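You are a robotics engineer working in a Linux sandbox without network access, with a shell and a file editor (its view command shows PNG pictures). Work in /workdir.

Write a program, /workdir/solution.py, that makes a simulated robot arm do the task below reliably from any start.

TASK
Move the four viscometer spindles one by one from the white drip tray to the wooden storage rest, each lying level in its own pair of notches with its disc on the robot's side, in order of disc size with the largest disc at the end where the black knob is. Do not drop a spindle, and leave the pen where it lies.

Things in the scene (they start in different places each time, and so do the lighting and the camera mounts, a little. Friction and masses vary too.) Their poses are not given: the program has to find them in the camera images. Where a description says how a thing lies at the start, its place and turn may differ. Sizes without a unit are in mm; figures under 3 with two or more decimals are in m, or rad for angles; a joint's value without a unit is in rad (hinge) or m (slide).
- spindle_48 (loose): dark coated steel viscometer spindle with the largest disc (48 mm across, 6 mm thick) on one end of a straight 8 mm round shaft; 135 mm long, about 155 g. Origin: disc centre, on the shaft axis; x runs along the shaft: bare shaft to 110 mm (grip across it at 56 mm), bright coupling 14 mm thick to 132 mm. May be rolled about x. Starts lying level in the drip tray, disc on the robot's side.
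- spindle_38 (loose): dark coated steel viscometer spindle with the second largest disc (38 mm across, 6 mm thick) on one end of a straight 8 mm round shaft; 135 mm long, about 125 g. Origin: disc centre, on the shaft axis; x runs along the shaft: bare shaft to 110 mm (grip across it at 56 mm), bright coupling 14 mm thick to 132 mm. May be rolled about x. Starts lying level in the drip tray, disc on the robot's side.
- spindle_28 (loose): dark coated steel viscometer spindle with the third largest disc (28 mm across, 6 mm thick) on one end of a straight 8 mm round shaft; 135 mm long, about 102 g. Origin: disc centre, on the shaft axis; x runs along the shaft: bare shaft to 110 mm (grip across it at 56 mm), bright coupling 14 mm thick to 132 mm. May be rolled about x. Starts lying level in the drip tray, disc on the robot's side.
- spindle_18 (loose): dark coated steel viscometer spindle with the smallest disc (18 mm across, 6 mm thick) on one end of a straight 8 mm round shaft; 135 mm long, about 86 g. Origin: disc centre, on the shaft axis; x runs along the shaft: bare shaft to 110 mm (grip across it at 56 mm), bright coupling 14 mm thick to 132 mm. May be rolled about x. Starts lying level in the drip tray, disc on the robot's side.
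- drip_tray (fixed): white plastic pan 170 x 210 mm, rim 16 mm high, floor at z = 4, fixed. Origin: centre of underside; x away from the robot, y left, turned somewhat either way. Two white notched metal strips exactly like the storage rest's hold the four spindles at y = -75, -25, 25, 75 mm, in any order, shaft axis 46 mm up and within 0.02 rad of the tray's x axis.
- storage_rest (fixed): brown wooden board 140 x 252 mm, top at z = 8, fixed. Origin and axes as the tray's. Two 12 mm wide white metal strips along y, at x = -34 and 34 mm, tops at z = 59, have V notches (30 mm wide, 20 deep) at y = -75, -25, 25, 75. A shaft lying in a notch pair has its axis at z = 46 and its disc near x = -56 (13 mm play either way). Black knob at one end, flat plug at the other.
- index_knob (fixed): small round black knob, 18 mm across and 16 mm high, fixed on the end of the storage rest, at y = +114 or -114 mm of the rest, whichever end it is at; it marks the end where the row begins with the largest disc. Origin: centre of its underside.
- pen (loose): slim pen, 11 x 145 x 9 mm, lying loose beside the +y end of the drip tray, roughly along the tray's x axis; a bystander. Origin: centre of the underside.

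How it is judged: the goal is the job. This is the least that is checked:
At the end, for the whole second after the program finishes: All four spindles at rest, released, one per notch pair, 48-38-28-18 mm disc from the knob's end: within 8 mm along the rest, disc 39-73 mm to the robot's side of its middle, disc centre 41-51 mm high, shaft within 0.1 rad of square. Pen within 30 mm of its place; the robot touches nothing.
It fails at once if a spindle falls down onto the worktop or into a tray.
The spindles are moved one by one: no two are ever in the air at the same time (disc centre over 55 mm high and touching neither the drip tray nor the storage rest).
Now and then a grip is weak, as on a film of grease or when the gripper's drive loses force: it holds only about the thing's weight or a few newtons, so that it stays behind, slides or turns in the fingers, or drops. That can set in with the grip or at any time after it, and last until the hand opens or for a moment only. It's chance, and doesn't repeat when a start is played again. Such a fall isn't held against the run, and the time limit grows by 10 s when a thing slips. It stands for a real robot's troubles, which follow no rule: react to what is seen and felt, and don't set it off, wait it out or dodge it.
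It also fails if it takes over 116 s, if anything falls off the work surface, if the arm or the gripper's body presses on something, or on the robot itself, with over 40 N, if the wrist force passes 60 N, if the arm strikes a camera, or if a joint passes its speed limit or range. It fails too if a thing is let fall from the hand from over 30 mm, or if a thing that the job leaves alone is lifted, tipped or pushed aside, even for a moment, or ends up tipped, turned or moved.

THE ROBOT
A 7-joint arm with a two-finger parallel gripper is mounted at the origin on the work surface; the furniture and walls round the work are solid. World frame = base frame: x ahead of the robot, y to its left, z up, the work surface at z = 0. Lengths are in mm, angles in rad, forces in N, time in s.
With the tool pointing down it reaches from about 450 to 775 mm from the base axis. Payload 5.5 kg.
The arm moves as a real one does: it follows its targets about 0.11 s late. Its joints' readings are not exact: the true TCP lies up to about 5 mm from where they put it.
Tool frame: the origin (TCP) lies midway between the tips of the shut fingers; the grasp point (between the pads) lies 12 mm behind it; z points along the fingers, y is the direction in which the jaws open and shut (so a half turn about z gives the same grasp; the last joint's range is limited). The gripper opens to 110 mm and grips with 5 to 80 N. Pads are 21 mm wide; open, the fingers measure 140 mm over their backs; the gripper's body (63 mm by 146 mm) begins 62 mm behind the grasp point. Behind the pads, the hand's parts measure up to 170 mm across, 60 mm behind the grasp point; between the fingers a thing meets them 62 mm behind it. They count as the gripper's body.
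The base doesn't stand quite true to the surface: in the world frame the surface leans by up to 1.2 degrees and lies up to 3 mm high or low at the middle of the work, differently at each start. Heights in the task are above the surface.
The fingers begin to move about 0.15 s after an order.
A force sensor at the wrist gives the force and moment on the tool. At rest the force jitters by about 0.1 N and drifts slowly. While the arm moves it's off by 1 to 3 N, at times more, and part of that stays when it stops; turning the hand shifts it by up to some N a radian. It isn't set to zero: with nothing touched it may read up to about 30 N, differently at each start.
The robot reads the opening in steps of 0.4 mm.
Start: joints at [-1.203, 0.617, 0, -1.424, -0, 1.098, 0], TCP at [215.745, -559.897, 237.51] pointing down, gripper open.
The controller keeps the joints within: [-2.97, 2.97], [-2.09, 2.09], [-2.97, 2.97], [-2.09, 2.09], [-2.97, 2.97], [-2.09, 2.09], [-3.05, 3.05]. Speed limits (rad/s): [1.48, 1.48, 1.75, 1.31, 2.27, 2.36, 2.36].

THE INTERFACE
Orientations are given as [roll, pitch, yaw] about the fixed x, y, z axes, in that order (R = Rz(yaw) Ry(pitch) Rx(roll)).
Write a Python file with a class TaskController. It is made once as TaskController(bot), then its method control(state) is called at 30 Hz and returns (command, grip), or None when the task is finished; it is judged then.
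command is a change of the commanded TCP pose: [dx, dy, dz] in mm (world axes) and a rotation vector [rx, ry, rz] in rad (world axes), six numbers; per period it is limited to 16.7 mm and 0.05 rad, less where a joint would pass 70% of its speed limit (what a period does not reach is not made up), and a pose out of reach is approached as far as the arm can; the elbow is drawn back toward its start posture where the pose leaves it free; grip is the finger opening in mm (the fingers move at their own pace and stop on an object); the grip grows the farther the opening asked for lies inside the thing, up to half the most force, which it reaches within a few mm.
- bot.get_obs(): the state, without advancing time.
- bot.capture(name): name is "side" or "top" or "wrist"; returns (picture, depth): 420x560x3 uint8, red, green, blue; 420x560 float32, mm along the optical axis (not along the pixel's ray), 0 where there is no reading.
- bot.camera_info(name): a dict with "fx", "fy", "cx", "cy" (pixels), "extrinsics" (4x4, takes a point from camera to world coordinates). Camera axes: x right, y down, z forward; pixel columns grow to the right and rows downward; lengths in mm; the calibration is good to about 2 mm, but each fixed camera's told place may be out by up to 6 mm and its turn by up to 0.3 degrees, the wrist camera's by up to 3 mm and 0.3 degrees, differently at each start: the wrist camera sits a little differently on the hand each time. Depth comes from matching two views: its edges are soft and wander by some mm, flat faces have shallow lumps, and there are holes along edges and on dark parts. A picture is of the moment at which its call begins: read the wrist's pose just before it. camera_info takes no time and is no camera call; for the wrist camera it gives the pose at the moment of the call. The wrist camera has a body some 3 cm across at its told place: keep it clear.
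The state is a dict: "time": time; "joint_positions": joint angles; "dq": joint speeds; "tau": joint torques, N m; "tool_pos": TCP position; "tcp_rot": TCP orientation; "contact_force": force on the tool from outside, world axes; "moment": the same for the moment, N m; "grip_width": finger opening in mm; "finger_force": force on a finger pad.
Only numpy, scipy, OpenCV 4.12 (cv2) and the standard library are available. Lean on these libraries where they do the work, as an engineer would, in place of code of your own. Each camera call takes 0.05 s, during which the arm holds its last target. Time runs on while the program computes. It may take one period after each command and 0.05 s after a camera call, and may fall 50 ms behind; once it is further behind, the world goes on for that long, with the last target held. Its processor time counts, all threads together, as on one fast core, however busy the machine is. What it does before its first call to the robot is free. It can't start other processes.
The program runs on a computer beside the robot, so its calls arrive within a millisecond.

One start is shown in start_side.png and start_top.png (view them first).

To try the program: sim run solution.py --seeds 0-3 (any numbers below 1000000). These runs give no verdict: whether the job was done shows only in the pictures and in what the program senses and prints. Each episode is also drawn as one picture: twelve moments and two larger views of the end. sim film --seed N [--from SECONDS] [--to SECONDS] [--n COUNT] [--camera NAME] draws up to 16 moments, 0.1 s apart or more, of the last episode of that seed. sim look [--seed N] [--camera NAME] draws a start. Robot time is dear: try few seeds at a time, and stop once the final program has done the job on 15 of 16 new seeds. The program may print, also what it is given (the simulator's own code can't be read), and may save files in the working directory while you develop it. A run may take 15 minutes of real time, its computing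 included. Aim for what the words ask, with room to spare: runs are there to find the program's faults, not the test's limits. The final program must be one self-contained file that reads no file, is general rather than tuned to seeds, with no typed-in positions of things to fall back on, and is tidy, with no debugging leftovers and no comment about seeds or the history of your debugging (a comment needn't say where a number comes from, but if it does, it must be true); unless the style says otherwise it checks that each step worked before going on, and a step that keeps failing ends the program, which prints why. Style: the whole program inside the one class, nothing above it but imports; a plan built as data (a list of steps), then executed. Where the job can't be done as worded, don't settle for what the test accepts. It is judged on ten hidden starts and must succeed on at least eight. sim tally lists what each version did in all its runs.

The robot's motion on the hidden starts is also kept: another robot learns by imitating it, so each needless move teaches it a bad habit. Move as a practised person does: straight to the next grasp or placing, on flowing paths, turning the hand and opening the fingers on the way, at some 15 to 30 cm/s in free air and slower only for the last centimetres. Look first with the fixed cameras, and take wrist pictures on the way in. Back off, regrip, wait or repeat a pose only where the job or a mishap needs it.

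```bash
cd /workdir; ls -la; sim --help; sim run --help; sim look --help; sim film --help; nproc
```

View /workdir/start_side.png

View /workdir/start_top.png

```text
total 616
drwxr-xr-x  3 agent agent   4096 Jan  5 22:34 .
drwxr-xr-x 23 root  root    4096 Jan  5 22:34 ..
drwxr-xr-x  2 agent agent   4096 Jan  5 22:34 pics
-rw-r--r--  1 agent agent 344148 Jan  1  1970 start_side.png
-rw-r--r--  1 agent agent 268680 Jan  1  1970 start_top.png
usage: sim [-h] {run,look,film,tally} ...

positional arguments:
  {run,look,film,tally}

options:
  -h, --help            show this help message and exit
usage: sim run [-h] [--seeds SEEDS] [--film] program

positional arguments:
  program

options:
  -h, --help     show this help message and exit
  --seeds SEEDS
  --film
usage: sim look [-h] [--seed SEED] [--camera CAMERA]

options:
  -h, --help       show this help message and exit
  --seed SEED
  --camera CAMERA
usage: sim film [-h] [--seed SEED] [--from START] [--to STOP] [--n N]
                [--camera CAMERA]

options:
  -h, --help       show this help message and exit
  --seed SEED
  --from START
  --to STOP
  --n N
  --camera CAMERA
4
```

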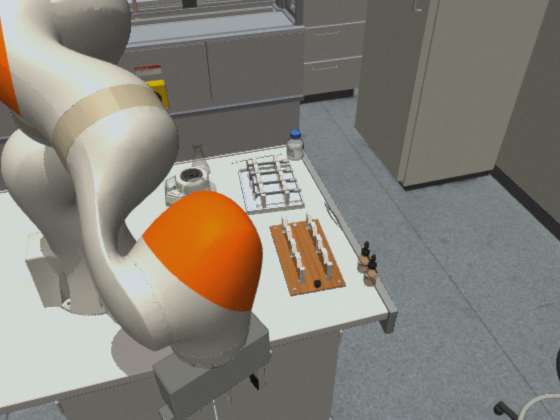

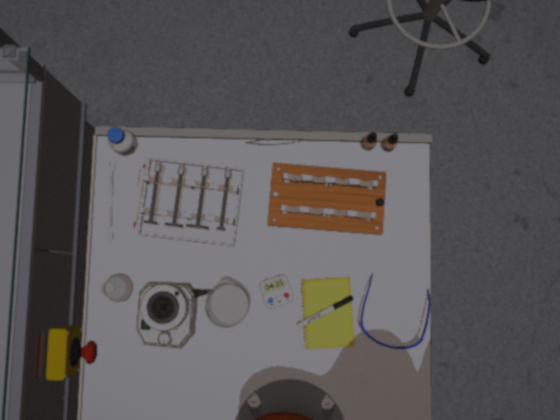

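```bash
cd /workdir; mkdir -p d; cat > probe.py <<'E'
import numpy as np, pickle, time
class TaskController:
    def __init__(s,bot):
        s.bot=bot
    def control(s,st):
        o={'st':st}
        for n in ('top','side','wrist'):
            o[n]=(s.bot.camera_info(n),)+tuple(s.bot.capture(n))
            print(n,o[n][0])
        print(st)
        pickle.dump(o,open('d/p_%d.pkl'%(abs(o['top'][0]['extrinsics'][0][3])*1000),'wb'))
        return None
E
sim run probe.py --seeds 0-5; ls d pics; sim look --seed 1 --camera wrist; python3 -c "import matplotlib, cv2, scipy"
```

```text
seed 0: ran (1.45 s)
  peaks (forces smoothed over 0.04 s; joint_speed as a share of its limit): {'wrist_N': 0.03, 'joint_speed': 0.0}
  printed:
    top {'fx': 622.3872360181286, 'fy': 622.3872360181286, 'cx': 272.9219948660289, 'cy': 205.88685090469133, 'extrinsics': array([[ 2.65203161e-03, -9.93313396e-01,  1.15418651e-01,
             3.28266719e+02],
           [-9.99954235e-01, -1.57325323e-03,  9.43674812e-03,
             4.65958239e+01],
           [-9.19206555e-03, -1.15438396e-01, -9.93272109e-01,
             1.36819890e+03],
           [ 0.00000000e+00,  0.00000000e+00,  0.00000000e+00,
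             1.00000000e+00]])}
    side {'fx': 494.65577348884335, 'fy': 494.65577348884335, 'cx': 278.5970123174724, 'cy': 207.4132609873028, 'extrinsics': array([[ 9.57861906e-01, -2.02821241e-01,  2.03381691e-01,
             1.94661018e+02],
           [-2.86352297e-01, -6.19025544e-01,  7.31306870e-01,
            -9.23851290e+02],
           [-2.24261052e-02, -7.58729807e-01, -6.51019316e-01,
             9.14141224e+02],
           [ 0.00000000e+00,  0.00000000e+00,  0.00000000e+00,
             1.00000000e+00]])}
    wrist {'fx': 449.9182300150554, 'fy': 449.9182300150554, 'cx': 277.0947572254645, 'cy': 214.26077036466833, 'extrinsics': array([[-9.33399653e-01, -3.45823955e-01, -9.57647123e-02,
             2.25159751e+02],
           [-3.58838299e-01,  8.99846493e-01,  2.48014846e-01,
            -6.29952990e+02],
           [ 4.04065710e-04,  2.65861018e-01, -9.64011284e-01,
             3.74996591e+02],
           [ 0.00000000e+00,  0.00000000e+00,  0.00000000e+00,
             1.00000000e+00]])}
    {'time': 0.0, 'joint_positions': array([-1.20301197e+00,  6.17293334e-01,  2.27965445e-05, -1.42439516e+00,
           -2.02052572e-08,  1.09826841e+00,  2.25109645e-05]), 'dq': array([-0.00330988, -0.000453  , -0.00273259,  0.00059979,  0.00130553,
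            0.00439085,  0.00049594]), 'tau': array([-2.31524551e-01, -5.99155033e+01, -5.33290863e-01,  2.48302925e+01,
           -6.44070574e-01, -3.43347012e-02,  3.06576575e-02]), 'tool_pos': array([ 215.75485914, -559.90657735,  237.51598376]), 'tcp_rot': array([3.14157944e+00, 1.63574637e-03, 1.93857675e+00]), 'contact_force': array([  5.09245947,   9.67885095, -16.20513079]), 'moment': array([ 0.34127061, -0.33042272, -0.09261723]), 'finger_force': 0.0, 'grip_width': 110.63}
seed 1: ran (1.45 s)
  peaks (forces smoothed over 0.04 s; joint_speed as a share of its limit): {'wrist_N': 0.05, 'joint_speed': 0.0}
  printed:
    top {'fx': 622.3872360181286, 'fy': 622.3872360181286, 'cx': 272.9219948660289, 'cy': 205.88685090469133, 'extrinsics': array([[-1.91469690e-02, -9.97016998e-01,  7.47696355e-02,
             3.50122506e+02],
           [-9.99796768e-01,  1.86210036e-02, -7.72533622e-03,
             5.26266848e+01],
           [ 6.31000587e-03, -7.49023567e-02, -9.97170909e-01,
             1.36289905e+03],
           [ 0.00000000e+00,  0.00000000e+00,  0.00000000e+00,
             1.00000000e+00]])}
    side {'fx': 494.65577348884335, 'fy': 494.65577348884335, 'cx': 278.5970123174724, 'cy': 207.4132609873028, 'extrinsics': array([[ 9.63325945e-01, -2.00591472e-01,  1.78230705e-01,
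             2.27633034e+02],
           [-2.67231051e-01, -6.57008326e-01,  7.04930936e-01,
            -9.07585129e+02],
           [-2.43040773e-02, -7.26707039e-01, -6.86517437e-01,
             9.50328012e+02],
           [ 0.00000000e+00,  0.00000000e+00,  0.00000000e+00,
             1.00000000e+00]])}
    wrist {'fx': 449.9182300150554, 'fy': 449.9182300150554, 'cx': 277.0947572254645, 'cy': 214.26077036466833, 'extrinsics': array([[-9.33399702e-01, -3.45823790e-01, -9.57648277e-02,
             2.25159875e+02],
           [-3.58838170e-01,  8.99846563e-01,  2.48014781e-01,
            -6.29952978e+02],
           [ 4.04239695e-04,  2.65860998e-01, -9.64011290e-01,
             3.74996852e+02],
           [ 0.00000000e+00,  0.00000000e+00,  0.00000000e+00,
             1.00000000e+00]])}
    {'time': 0.0, 'joint_positions': array([-1.20299744e+00,  6.17306703e-01,  2.81705721e-06, -1.42440947e+00,
            3.89203779e-06,  1.09830670e+00, -6.16103531e-06]), 'dq': array([-2.79840759e-03,  5.48533592e-05,  3.50818568e-03,  2.98953632e-03,
            1.81829401e-03,  2.47719756e-03,  1.49906336e-03]), 'tau': array([ 9.51733114e-01, -6.00648702e+01,  5.38580134e-02,  2.47780740e+01,
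           -5.53617611e-01, -2.67041077e-03,  3.01685645e-02]), 'tool_pos': array([ 215.74658724, -559.88924547,  237.50283764]), 'tcp_rot': array([3.14158756e+00, 1.56977609e-03, 1.93860190e+00]), 'contact_force': array([ 1.41126694, -9.304744  , -4.1808062 ]), 'moment': array([-0.11247145, -0.02328941, -0.00816492]), 'finger_force': 0.0, 'grip_width': 110.63}
seed 2: ran (1.45 s)
  peaks (forces smoothed over 0.04 s; joint_speed as a share of its limit): {'wrist_N': 0.04, 'joint_speed': 0.0}
  printed:
    top {'fx': 622.3872360181286, 'fy': 622.3872360181286, 'cx': 272.9219948660289, 'cy': 205.88685090469133, 'extrinsics': array([[-2.92478844e-02, -9.92837625e-01,  1.15836139e-01,
             3.08952833e+02],
           [-9.99370721e-01,  3.13715590e-02,  1.65525613e-02,
             2.43346254e+01],
           [-2.00679659e-02, -1.15279119e-01, -9.93130405e-01,
             1.38845926e+03],
           [ 0.00000000e+00,  0.00000000e+00,  0.00000000e+00,
             1.00000000e+00]])}
    side {'fx': 494.65577348884335, 'fy': 494.65577348884335, 'cx': 278.5970123174724, 'cy': 207.4132609873028, 'extrinsics': array([[ 9.62020461e-01, -1.84831467e-01,  2.00882952e-01,
             2.13721307e+02],
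           [-2.72636040e-01, -6.13776522e-01,  7.40910231e-01,
            -9.26621382e+02],
           [-1.36462859e-02, -7.67538735e-01, -6.40857292e-01,
             9.25492015e+02],
           [ 0.00000000e+00,  0.00000000e+00,  0.00000000e+00,
             1.00000000e+00]])}
    wrist {'fx': 449.9182300150554, 'fy': 449.9182300150554, 'cx': 277.0947572254645, 'cy': 214.26077036466833, 'extrinsics': array([[-9.33399675e-01, -3.45823901e-01, -9.57646959e-02,
             2.25164330e+02],
           [-3.58838242e-01,  8.99846567e-01,  2.48014661e-01,
            -6.29951201e+02],
           [ 4.04135259e-04,  2.65860839e-01, -9.64011333e-01,
             3.74995180e+02],
           [ 0.00000000e+00,  0.00000000e+00,  0.00000000e+00,
             1.00000000e+00]])}
    {'time': 0.0, 'joint_positions': array([-1.20297797e+00,  6.17307253e-01,  1.20503312e-05, -1.42439637e+00,
           -1.17937189e-05,  1.09831828e+00,  3.64835606e-06]), 'dq': array([ 0.0018893 ,  0.00105433,  0.00207584, -0.00248869,  0.00154633,
            0.00099217,  0.00038773]), 'tau': array([-5.11085096e-01, -5.98698989e+01, -7.01886300e-01,  2.48490233e+01,
           -6.49168909e-01, -3.64658820e-02, -5.40196693e-03]), 'tool_pos': array([ 215.75960522, -559.88716681,  237.5071781 ]), 'tcp_rot': array([-3.14158912e+00,  1.57074693e-03,  1.93862622e+00]), 'contact_force': array([ -0.38172324,  -3.48187495, -13.92746014]), 'moment': array([-0.02739148,  0.20832179, -0.05309242]), 'finger_force': 0.0, 'grip_width': 110.63}
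seed 3: ran (1.45 s)
  peaks (forces smoothed over 0.04 s; joint_speed as a share of its limit): {'wrist_N': 0.04, 'joint_speed': 0.0}
  printed:
    top {'fx': 622.3872360181286, 'fy': 622.3872360181286, 'cx': 272.9219948660289, 'cy': 205.88685090469133, 'extrinsics': array([[-1.23303278e-02, -9.92871121e-01,  1.18553365e-01,
             3.01653758e+02],
           [-9.99875919e-01,  1.34051852e-02,  8.27326497e-03,
             3.52269718e+01],
           [-9.80351568e-03, -1.18436643e-01, -9.92913215e-01,
             1.37920458e+03],
           [ 0.00000000e+00,  0.00000000e+00,  0.00000000e+00,
             1.00000000e+00]])}
    side {'fx': 494.65577348884335, 'fy': 494.65577348884335, 'cx': 278.5970123174724, 'cy': 207.4132609873028, 'extrinsics': array([[ 9.64507200e-01, -1.41678113e-01,  2.22829921e-01,
             1.75495732e+02],
           [-2.60977788e-01, -6.39955006e-01,  7.22736594e-01,
            -9.21488583e+02],
           [ 4.02051666e-02, -7.55238308e-01, -6.54216052e-01,
             9.23496935e+02],
           [ 0.00000000e+00,  0.00000000e+00,  0.00000000e+00,
             1.00000000e+00]])}
    wrist {'fx': 449.9182300150554, 'fy': 449.9182300150554, 'cx': 277.0947572254645, 'cy': 214.26077036466833, 'extrinsics': array([[-9.33399650e-01, -3.45823977e-01, -9.57646596e-02,
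             2.25161426e+02],
           [-3.58838306e-01,  8.99846496e-01,  2.48014827e-01,
            -6.29952426e+02],
           [ 4.04019547e-04,  2.65860981e-01, -9.64011294e-01,
             3.74997038e+02],
           [ 0.00000000e+00,  0.00000000e+00,  0.00000000e+00,
             1.00000000e+00]])}
    {'time': 0.0, 'joint_positions': array([-1.20299200e+00,  6.17304651e-01, -2.38898316e-06, -1.42439811e+00,
            2.35111550e-05,  1.09829910e+00,  8.07806585e-06]), 'dq': array([ 4.44159358e-04,  1.81411213e-03, -7.41395411e-04, -1.98652928e-03,
           -1.53658467e-04, -2.24559911e-03,  5.13631348e-05]), 'tau': array([-1.21688146e+00, -6.03055838e+01, -1.05496212e+00,  2.46003272e+01,
           -6.83116739e-01,  2.82790814e-02,  3.71179925e-02]), 'tool_pos': array([ 215.75429736, -559.89451741,  237.50812828]), 'tcp_rot': array([3.14157307e+00, 1.59079716e-03, 1.93857993e+00]), 'contact_force': array([4.59206801, 0.04194099, 0.54682595]), 'moment': array([ 0.00191543, -0.0622794 , -0.04410481]), 'finger_force': 0.0, 'grip_width': 110.63}
seed 4: ran (1.45 s)
  peaks (forces smoothed over 0.04 s; joint_speed as a share of its limit): {'wrist_N': 0.02, 'joint_speed': 0.0}
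  printed:
    top {'fx': 622.3872360181286, 'fy': 622.3872360181286, 'cx': 272.9219948660289, 'cy': 205.88685090469133, 'extrinsics': array([[-3.27072149e-02, -9.93823915e-01,  1.06038971e-01,
             3.45729843e+02],
           [-9.99425059e-01,  3.15731018e-02, -1.23568391e-02,
             5.41383309e+01],
           [ 8.93254299e-03, -1.06382162e-01, -9.94285193e-01,
             1.36197373e+03],
           [ 0.00000000e+00,  0.00000000e+00,  0.00000000e+00,
             1.00000000e+00]])}
    side {'fx': 494.65577348884335, 'fy': 494.65577348884335, 'cx': 278.5970123174724, 'cy': 207.4132609873028, 'extrinsics': array([[ 9.63081718e-01, -1.77491046e-01,  2.02411793e-01,
             2.12126755e+02],
           [-2.69163469e-01, -6.48718361e-01,  7.11839529e-01,
            -9.03997923e+02],
           [ 4.96310420e-03, -7.40041496e-01, -6.72542899e-01,
             9.55262158e+02],
           [ 0.00000000e+00,  0.00000000e+00,  0.00000000e+00,
             1.00000000e+00]])}
    wrist {'fx': 449.9182300150554, 'fy': 449.9182300150554, 'cx': 277.0947572254645, 'cy': 214.26077036466833, 'extrinsics': array([[-9.33399619e-01, -3.45824002e-01, -9.57648740e-02,
             2.25158591e+02],
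           [-3.58838387e-01,  8.99846456e-01,  2.48014856e-01,
            -6.29953422e+02],
           [ 4.04192557e-04,  2.65861085e-01, -9.64011266e-01,
             3.74997096e+02],
           [ 0.00000000e+00,  0.00000000e+00,  0.00000000e+00,
             1.00000000e+00]])}
    {'time': 0.0, 'joint_positions': array([-1.20299403e+00,  6.17307351e-01,  7.99293217e-06, -1.42438641e+00,
            7.14933687e-06,  1.09829804e+00, -2.32948761e-05]), 'dq': array([-0.00098095, -0.00138266, -0.00154245,  0.00086985,  0.00134094,
            0.00021467, -0.0001617 ]), 'tau': array([ 7.39686435e-01, -6.02616157e+01, -9.95209733e-02,  2.46831307e+01,
           -5.99957519e-01,  4.39357128e-02, -1.33083960e-02]), 'tool_pos': array([ 215.75667963, -559.89939639,  237.51068392]), 'tcp_rot': array([3.14158169e+00, 1.60085590e-03, 1.93862517e+00]), 'contact_force': array([-11.49712712,  -1.01654613,  -3.44612293]), 'moment': array([ 0.00292848,  0.37444936, -0.06908211]), 'finger_force': 0.0, 'grip_width': 110.63}
seed 5: ran (1.45 s)
  peaks (forces smoothed over 0.04 s; joint_speed as a share of its limit): {'wrist_N': 0.05, 'joint_speed': 0.0}
  printed:
    top {'fx': 622.3872360181286, 'fy': 622.3872360181286, 'cx': 272.9219948660289, 'cy': 205.88685090469133, 'extrinsics': array([[-1.97912464e-02, -9.92192568e-01,  1.23134945e-01,
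             3.04696171e+02],
           [-9.99683841e-01,  2.15486424e-02,  1.29566280e-02,
             2.56891135e+01],
           [-1.55088609e-02, -1.22839587e-01, -9.92305352e-01,
             1.38657769e+03],
           [ 0.00000000e+00,  0.00000000e+00,  0.00000000e+00,
             1.00000000e+00]])}
    side {'fx': 494.65577348884335, 'fy': 494.65577348884335, 'cx': 278.5970123174724, 'cy': 207.4132609873028, 'extrinsics': array([[ 9.68445410e-01, -1.74743951e-01,  1.77702109e-01,
             2.23221024e+02],
           [-2.48382085e-01, -6.18104581e-01,  7.45823750e-01,
            -9.34668757e+02],
           [-2.04897009e-02, -7.66427608e-01, -6.42003812e-01,
             9.13693812e+02],
           [ 0.00000000e+00,  0.00000000e+00,  0.00000000e+00,
             1.00000000e+00]])}
    wrist {'fx': 449.9182300150554, 'fy': 449.9182300150554, 'cx': 277.0947572254645, 'cy': 214.26077036466833, 'extrinsics': array([[-9.33399571e-01, -3.45824117e-01, -9.57649229e-02,
             2.25164375e+02],
           [-3.58838511e-01,  8.99846390e-01,  2.48014913e-01,
            -6.29951130e+02],
           [ 4.04181827e-04,  2.65861156e-01, -9.64011246e-01,
             3.74995063e+02],
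           [ 0.00000000e+00,  0.00000000e+00,  0.00000000e+00,
             1.00000000e+00]])}
    {'time': 0.0, 'joint_positions': array([-1.20299103e+00,  6.17291993e-01,  4.09329668e-06, -1.42442009e+00,
            9.86840837e-06,  1.09827992e+00, -2.76128969e-05]), 'dq': array([-0.00176614, -0.00277283,  0.00117708,  0.0002984 ,  0.00127403,
           -0.00409883, -0.0018833 ]), 'tau': array([-3.39615438e-01, -5.97519514e+01, -5.91904316e-01,  2.48741965e+01,
           -6.65638880e-01, -5.96290255e-02,  4.42473417e-02]), 'tool_pos': array([ 215.75385385, -559.89122011,  237.50788595]), 'tcp_rot': array([3.14158153e+00, 1.60064368e-03, 1.93862808e+00]), 'contact_force': array([  2.16955374, -11.36778752,  -2.2391241 ]), 'moment': array([-0.62434909, -0.18092695,  0.33300156]), 'finger_force': 0.0, 'grip_width': 110.63}
6 run
d:
p_301653.pkl
p_304696.pkl
p_308952.pkl
p_328266.pkl
p_345729.pkl
p_350122.pkl

pics:
picture: /workdir/pics/look_1.png
Traceback (most recent call last):
  File "<string>", line 1, in <module>
    import matplotlib, cv2, scipy
ModuleNotFoundError: No module named 'matplotlib'
```

```bash
cd /workdir; cat > v1.py <<'E'
import pickle,glob,cv2,numpy as np
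A=[];B=[]
for f in sorted(glob.glob('d/p_*')):
    o=pickle.load(open(f,'rb'));i,c,d=o['top']
    v,u=np.mgrid[:420,:560];T=i['extrinsics']
    P=np.dstack([(u-i['cx'])/i['fx']*d,(v-i['cy'])/i['fy']*d,d])@T[:3,:3].T+T[:3,3]
    h=cv2.applyColorMap(np.clip((P[...,2]+15)*3,0,255).astype('u1'),cv2.COLORMAP_TURBO);h[d==0]=0
    A.append(cv2.resize(c[80:340,70:470],None,fx=2,fy=2,interpolation=cv2.INTER_CUBIC));B.append(cv2.resize(h[80:340,70:470],None,fx=2,fy=2))
g=lambda A:np.vstack([np.hstack(A[i:i+2]) for i in (0,2,4)])
cv2.imwrite('a.png',g(A));cv2.imwrite('b.png',g(B))
E
python3 v1.py
```

View /workdir/a.png

View /workdir/b.png

View /workdir/pics/look_1.png

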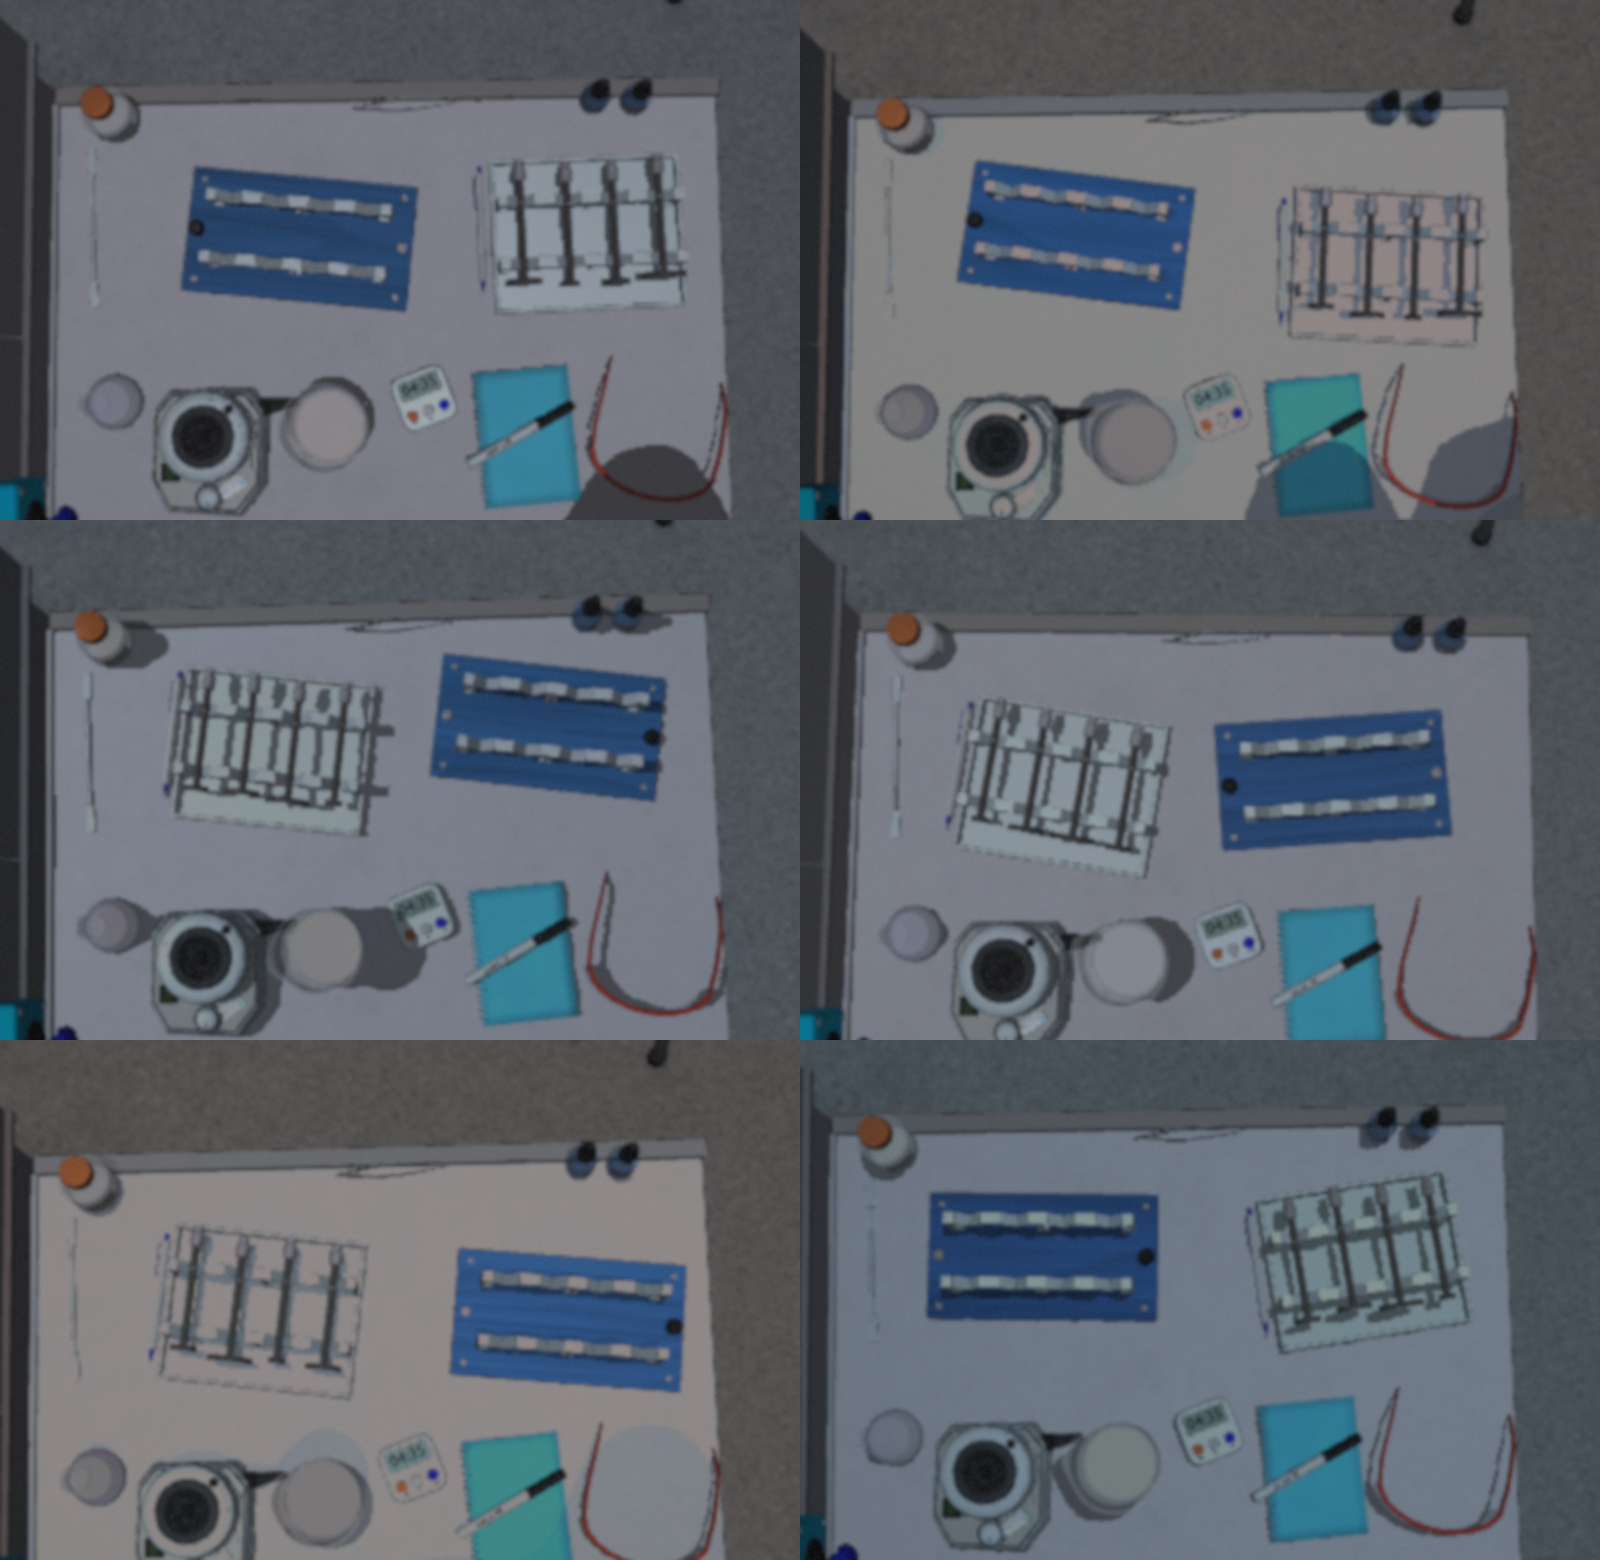

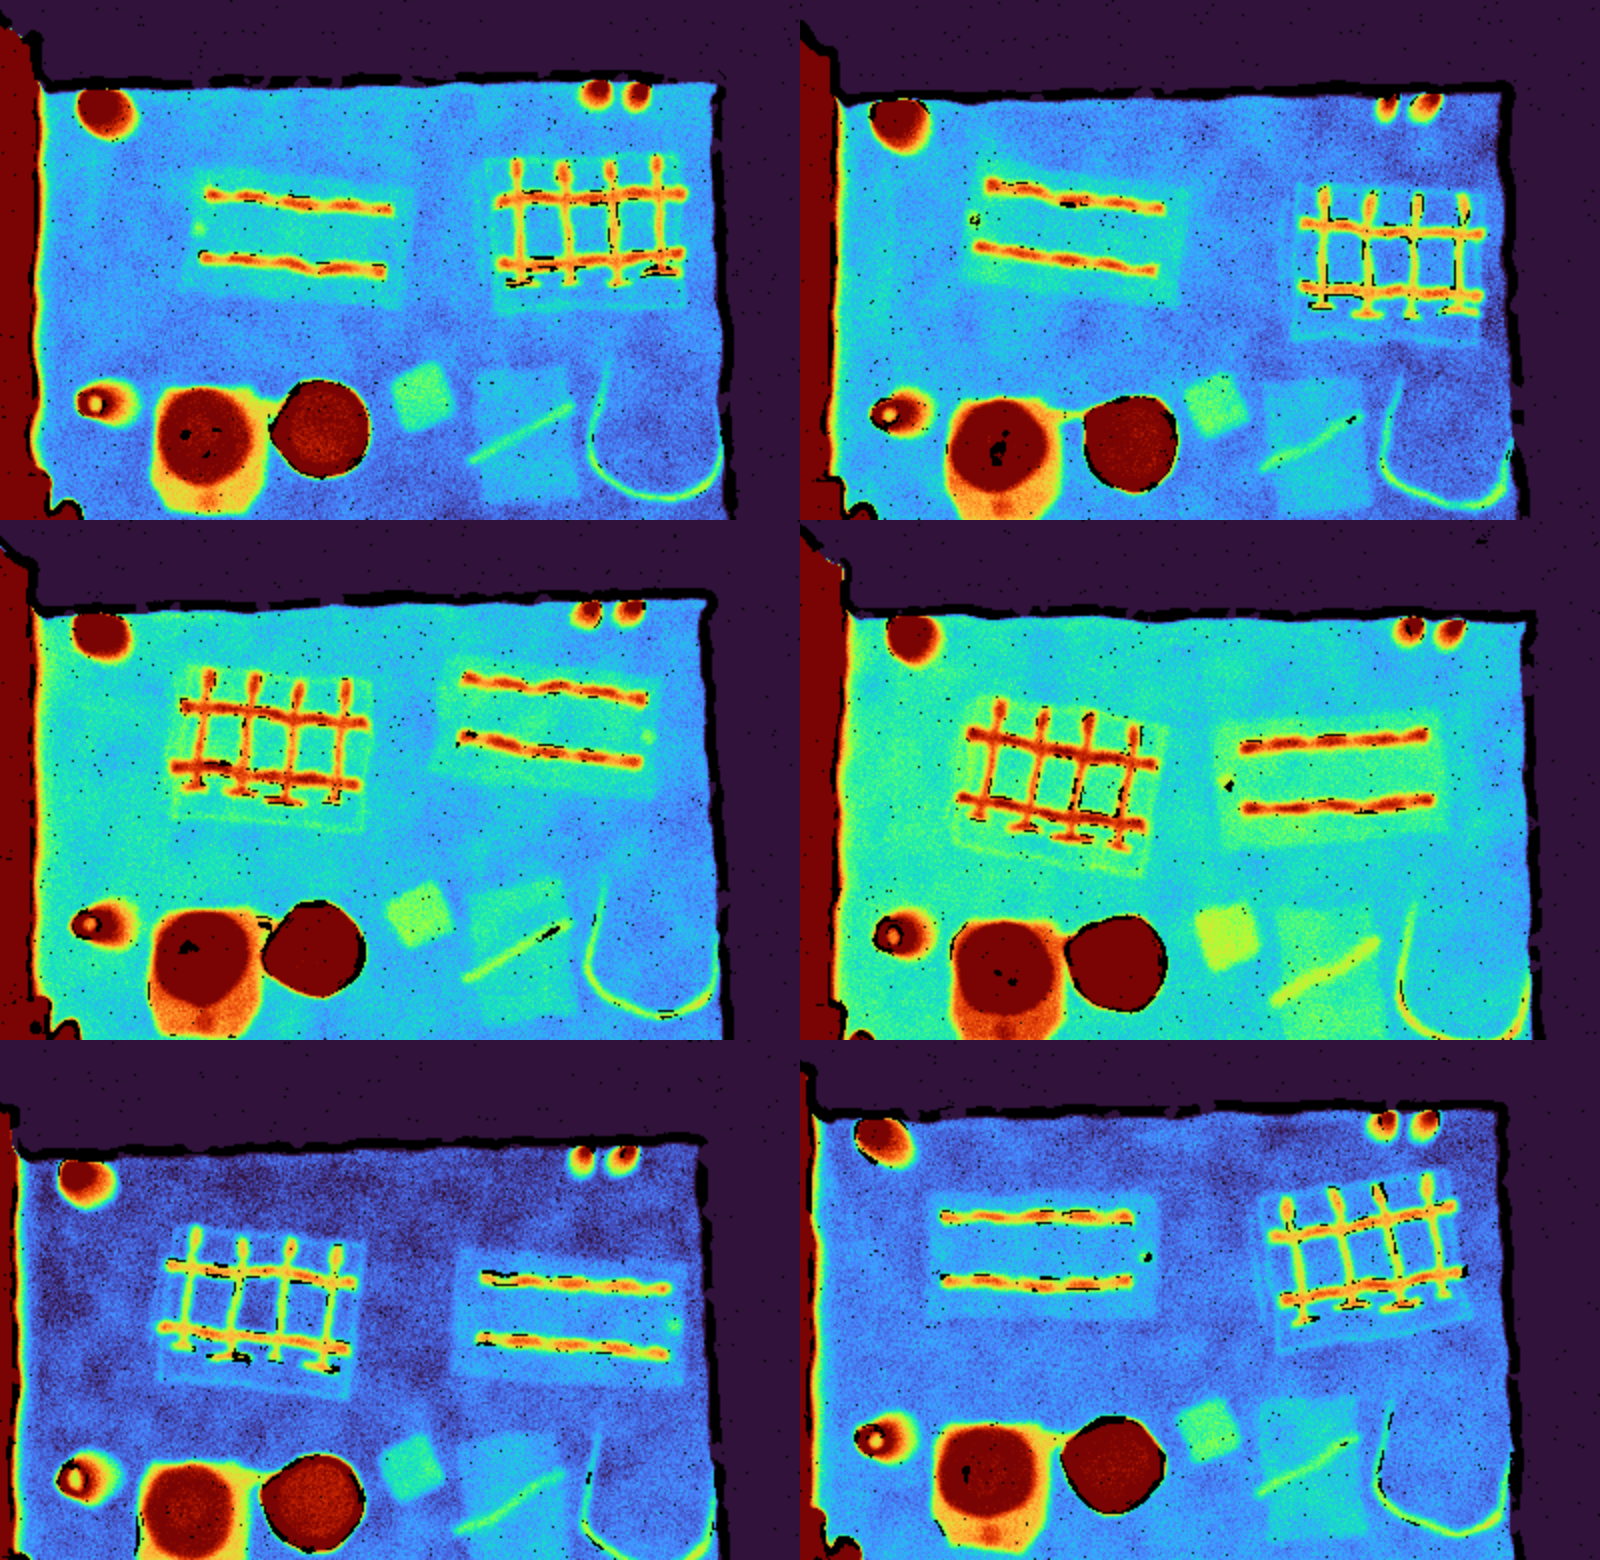

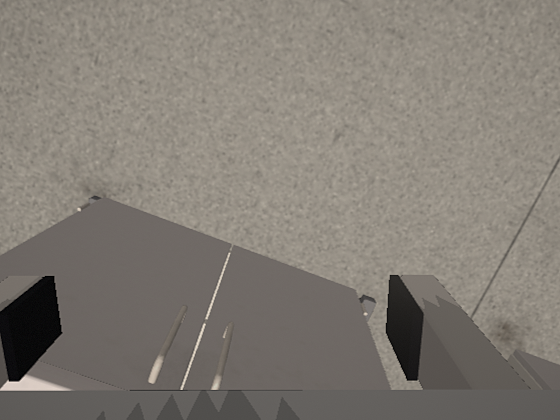

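```bash
cd /workdir; cat > top.py <<'E'
import numpy as np,cv2
def cloud(i,d):
    v,u=np.mgrid[:420,:560];T=i['extrinsics']
    return np.dstack([(u-i['cx'])/i['fx']*d,(v-i['cy'])/i['fy']*d,d])@T[:3,:3].T+T[:3,3]
def proj(i,P):
    T=i['extrinsics'];q=(P-T[:3,3])@T[:3,:3]
    return np.stack([q[...,0]/q[...,2]*i['fx']+i['cx'],q[...,1]/q[...,2]*i['fy']+i['cy']],-1).astype('f4')
def detect(i,c,d):
    P=cloud(i,d);p=P[::3,::3][d[::3,::3]>0];r=np.hypot(p[:,0],p[:,1]);p=p[(abs(p[:,2])<30)&(r>350)&(r<850)]
    A=np.c_[p[:,:2],np.ones(len(p))];k=np.array([0,0,np.median(p[:,2])])
    for t in (15,8,5,4,3,3):
        m=abs(A@k-p[:,2])<t;k=np.linalg.lstsq(A[m],p[m,2],rcond=None)[0]
    h=P[...,2]-P[...,:2]@k[:2]-k[2]
    M=np.where(d>0,((h>28)&(h<75))*1.,.5).astype('f4')
    X,Y=np.mgrid[350:850:2,-500:500:2].astype(float);G=np.dstack([X,Y,X*k[0]+Y*k[1]+k[2]+52])
    O=cv2.remap(M,proj(i,G),None,cv2.INTER_LINEAR)
    a,b=np.mgrid[-120:121:2,-120:121:2];S=[];ys=np.arange(-.5,.51,.025)
    for y in ys:
        x_=a*np.cos(y)+b*np.sin(y);y_=-a*np.sin(y)+b*np.cos(y)
        on=(abs(abs(x_)-34)<6)&(abs(y_)<102);off=(abs(x_)<60)&(abs(y_)<118)&~on
        S.append(cv2.matchTemplate(O,(on/on.sum()-off/off.sum()).astype('f4'),cv2.TM_CCORR))
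    S=np.array(S);out=[]
    for _ in range(3):
        n,u,v=np.unravel_index(S.argmax(),S.shape);g=G[u+60,v+60]-[0,0,52]
        px=proj(i,g).astype(int);out.append((g,ys[n],S[n,u,v],c[px[1],px[0]]));S[:,max(u-50,0):u+50,max(v-80,0):v+80]=0
    return k,out
if __name__=='__main__':
    import glob,pickle
    np.set_printoptions(precision=3,suppress=True)
    for f in sorted(glob.glob('d/p_*')):
        k,o=detect(*pickle.load(open(f,'rb'))['top']);print(k)
        for x in o:print('  ',*x)
E
python3 top.py
cat > probe2.py <<'E'
import numpy as np, pickle,cv2
from scipy.spatial.transform import Rotation as Ro
exec(open('top.py').read().split('if __name')[0])
class TaskController:
    def __init__(s,bot):
        s.bot=bot;s.g=s.run();s.log=[];s.pics=[];s.grip=40
    def control(s,st):
        s.st=st
        r=next(s.g,None);s.log.append((st,s.p.copy(),s.grip))
        if r is None: pickle.dump((s.log,s.pics),open('d/q_%d.pkl'%(s.pics[0][1]['extrinsics'][0,3]*1000),'wb'))
        return r
    def cap(s,n='wrist'):
        s.pics.append((s.bot.get_obs(),s.bot.camera_info(n))+tuple(s.bot.capture(n)))
    def mv(s,p,yaw,v=200,w=10):
        R=Ro.from_euler('xyz',[np.pi,0,np.pi+yaw]);dp=p-s.p;dr=(R*s.R.inv()).as_rotvec()
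        n=int(max(np.linalg.norm(dp)/v*45,15));u=np.linspace(0,1,n+1);u=u*u*(3-2*u)
        for d in np.diff(u):
            s.p=s.p+dp*d
            yield np.r_[dp*d,dr*d],s.grip
        s.R=R
        yield from s.wait(w)
    def wait(s,w):
        for _ in range(w): yield np.zeros(6),s.grip
    def run(s):
        s.p=s.st['tool_pos'].copy();s.R=Ro.from_euler('xyz',s.st['tcp_rot'])
        s.cap('top');k,o=detect(*s.pics[0][1:]);o=sorted(o[:2],key=lambda x:x[3][0]/x[3][2])
        (t,ty,*_),(r,ry,*_)=o
        yield from s.mv(np.array([540,-280,230.]),0,w=0)
        yield from s.mv(r+[0,0,170],ry);s.cap()
        g=t+25*np.array([-np.sin(ty),np.cos(ty),0])
        for z in (200,140,100,36):
            yield from s.mv(g+[0,0,z],ty);s.cap()
        s.grip=0;yield from s.wait(30);s.cap()
        yield from s.mv(g+[0,0,100],ty);s.cap();s.cap('top');s.cap('side')
        g=r+25*np.array([-np.sin(ry),np.cos(ry),0])
        yield from s.mv(g+[0,0,100],ry);s.cap()
        yield from s.mv(g+[0,0,55],ry);s.cap()
        f=s.st['contact_force'][2]
        for _ in range(50):
            if s.st['contact_force'][2]-f>3:break
            s.p=s.p+[0,0,-.6];yield np.array([0,0,-.6,0,0,0]),0
        yield from s.wait(10)
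        s.grip=40;yield from s.wait(20);s.cap()
        yield from s.mv(g+[0,0,120],ry);s.cap()
E
sim run probe2.py --seeds 0-1
```

```text
[ 0.019  0.001 -6.541]
   [482.    166.      3.041] -0.09999999999999964 0.8115302 [108  69  40]
   [ 484.    -152.       2.676] 0.05000000000000049 0.7113683 [160 151 140]
   [684.      8.      6.768] 4.440892098500626e-16 0.17331718 [84 80 76]
[-0.     0.014  0.799]
   [500.    192.      3.301] -0.1499999999999997 0.8352872 [116  72  37]
   [ 524.    -160.      -1.686] -0.07499999999999962 0.32701534 [134 134 143]
   [682.    -26.      0.141] 4.440892098500626e-16 0.2004953 [80 81 83]
[0.004 0.015 5.467]
   [ 516.    -112.       5.796] -0.1499999999999997 0.7913939 [110  70  37]
   [498.    192.     10.226] -0.1499999999999997 0.7235775 [97 91 84]
   [688.      4.      8.175] -0.024999999999999578 0.20371935 [89 83 77]
[ 0.     0.012 10.581]
   [480.    -78.      9.784] 0.05000000000000049 0.845872 [105  67  40]
   [470.    216.     13.396] -0.1499999999999997 0.72422886 [157 147 137]
   [686.    140.     12.534] -0.024999999999999578 0.18237212 [88 84 78]
[-0.014 -0.002  0.977]
   [478.    196.     -6.381] -0.12499999999999967 0.70867014 [135 135 143]
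   [ 524.    -144.      -6.206] -0.09999999999999964 0.42139918 [128 100  88]
   [682.     98.     -9.074] 4.440892098500626e-16 0.19463122 [84 86 87]
[-0.016  0.003  5.098]
   [498.    222.     -2.192] -0.024999999999999578 0.7870955 [106  63  34]
   [ 486.    -130.      -3.008] 0.15000000000000058 0.7312942 [142 134 114]
   [680.    188.     -5.185] 4.440892098500626e-16 0.19279447 [79 74 65]
seed 0: ran (20.45 s, 0.05 s of it while the program computed)
  peaks (forces smoothed over 0.04 s; joint_speed as a share of its limit): {'wrist_N': 16.03, 'joint_speed': 0.33}
seed 1: stopped at 13.20 s: the force at the wrist passed 60 N (13.2 s)
  peaks (forces smoothed over 0.04 s; joint_speed as a share of its limit): {'wrist_N': 65.01, 'joint_speed': 0.26}
seed 0 drawn, picture: /workdir/pics/film_8_0.png
seed 1 drawn, picture: /workdir/pics/film_8_1.png
2 run
```

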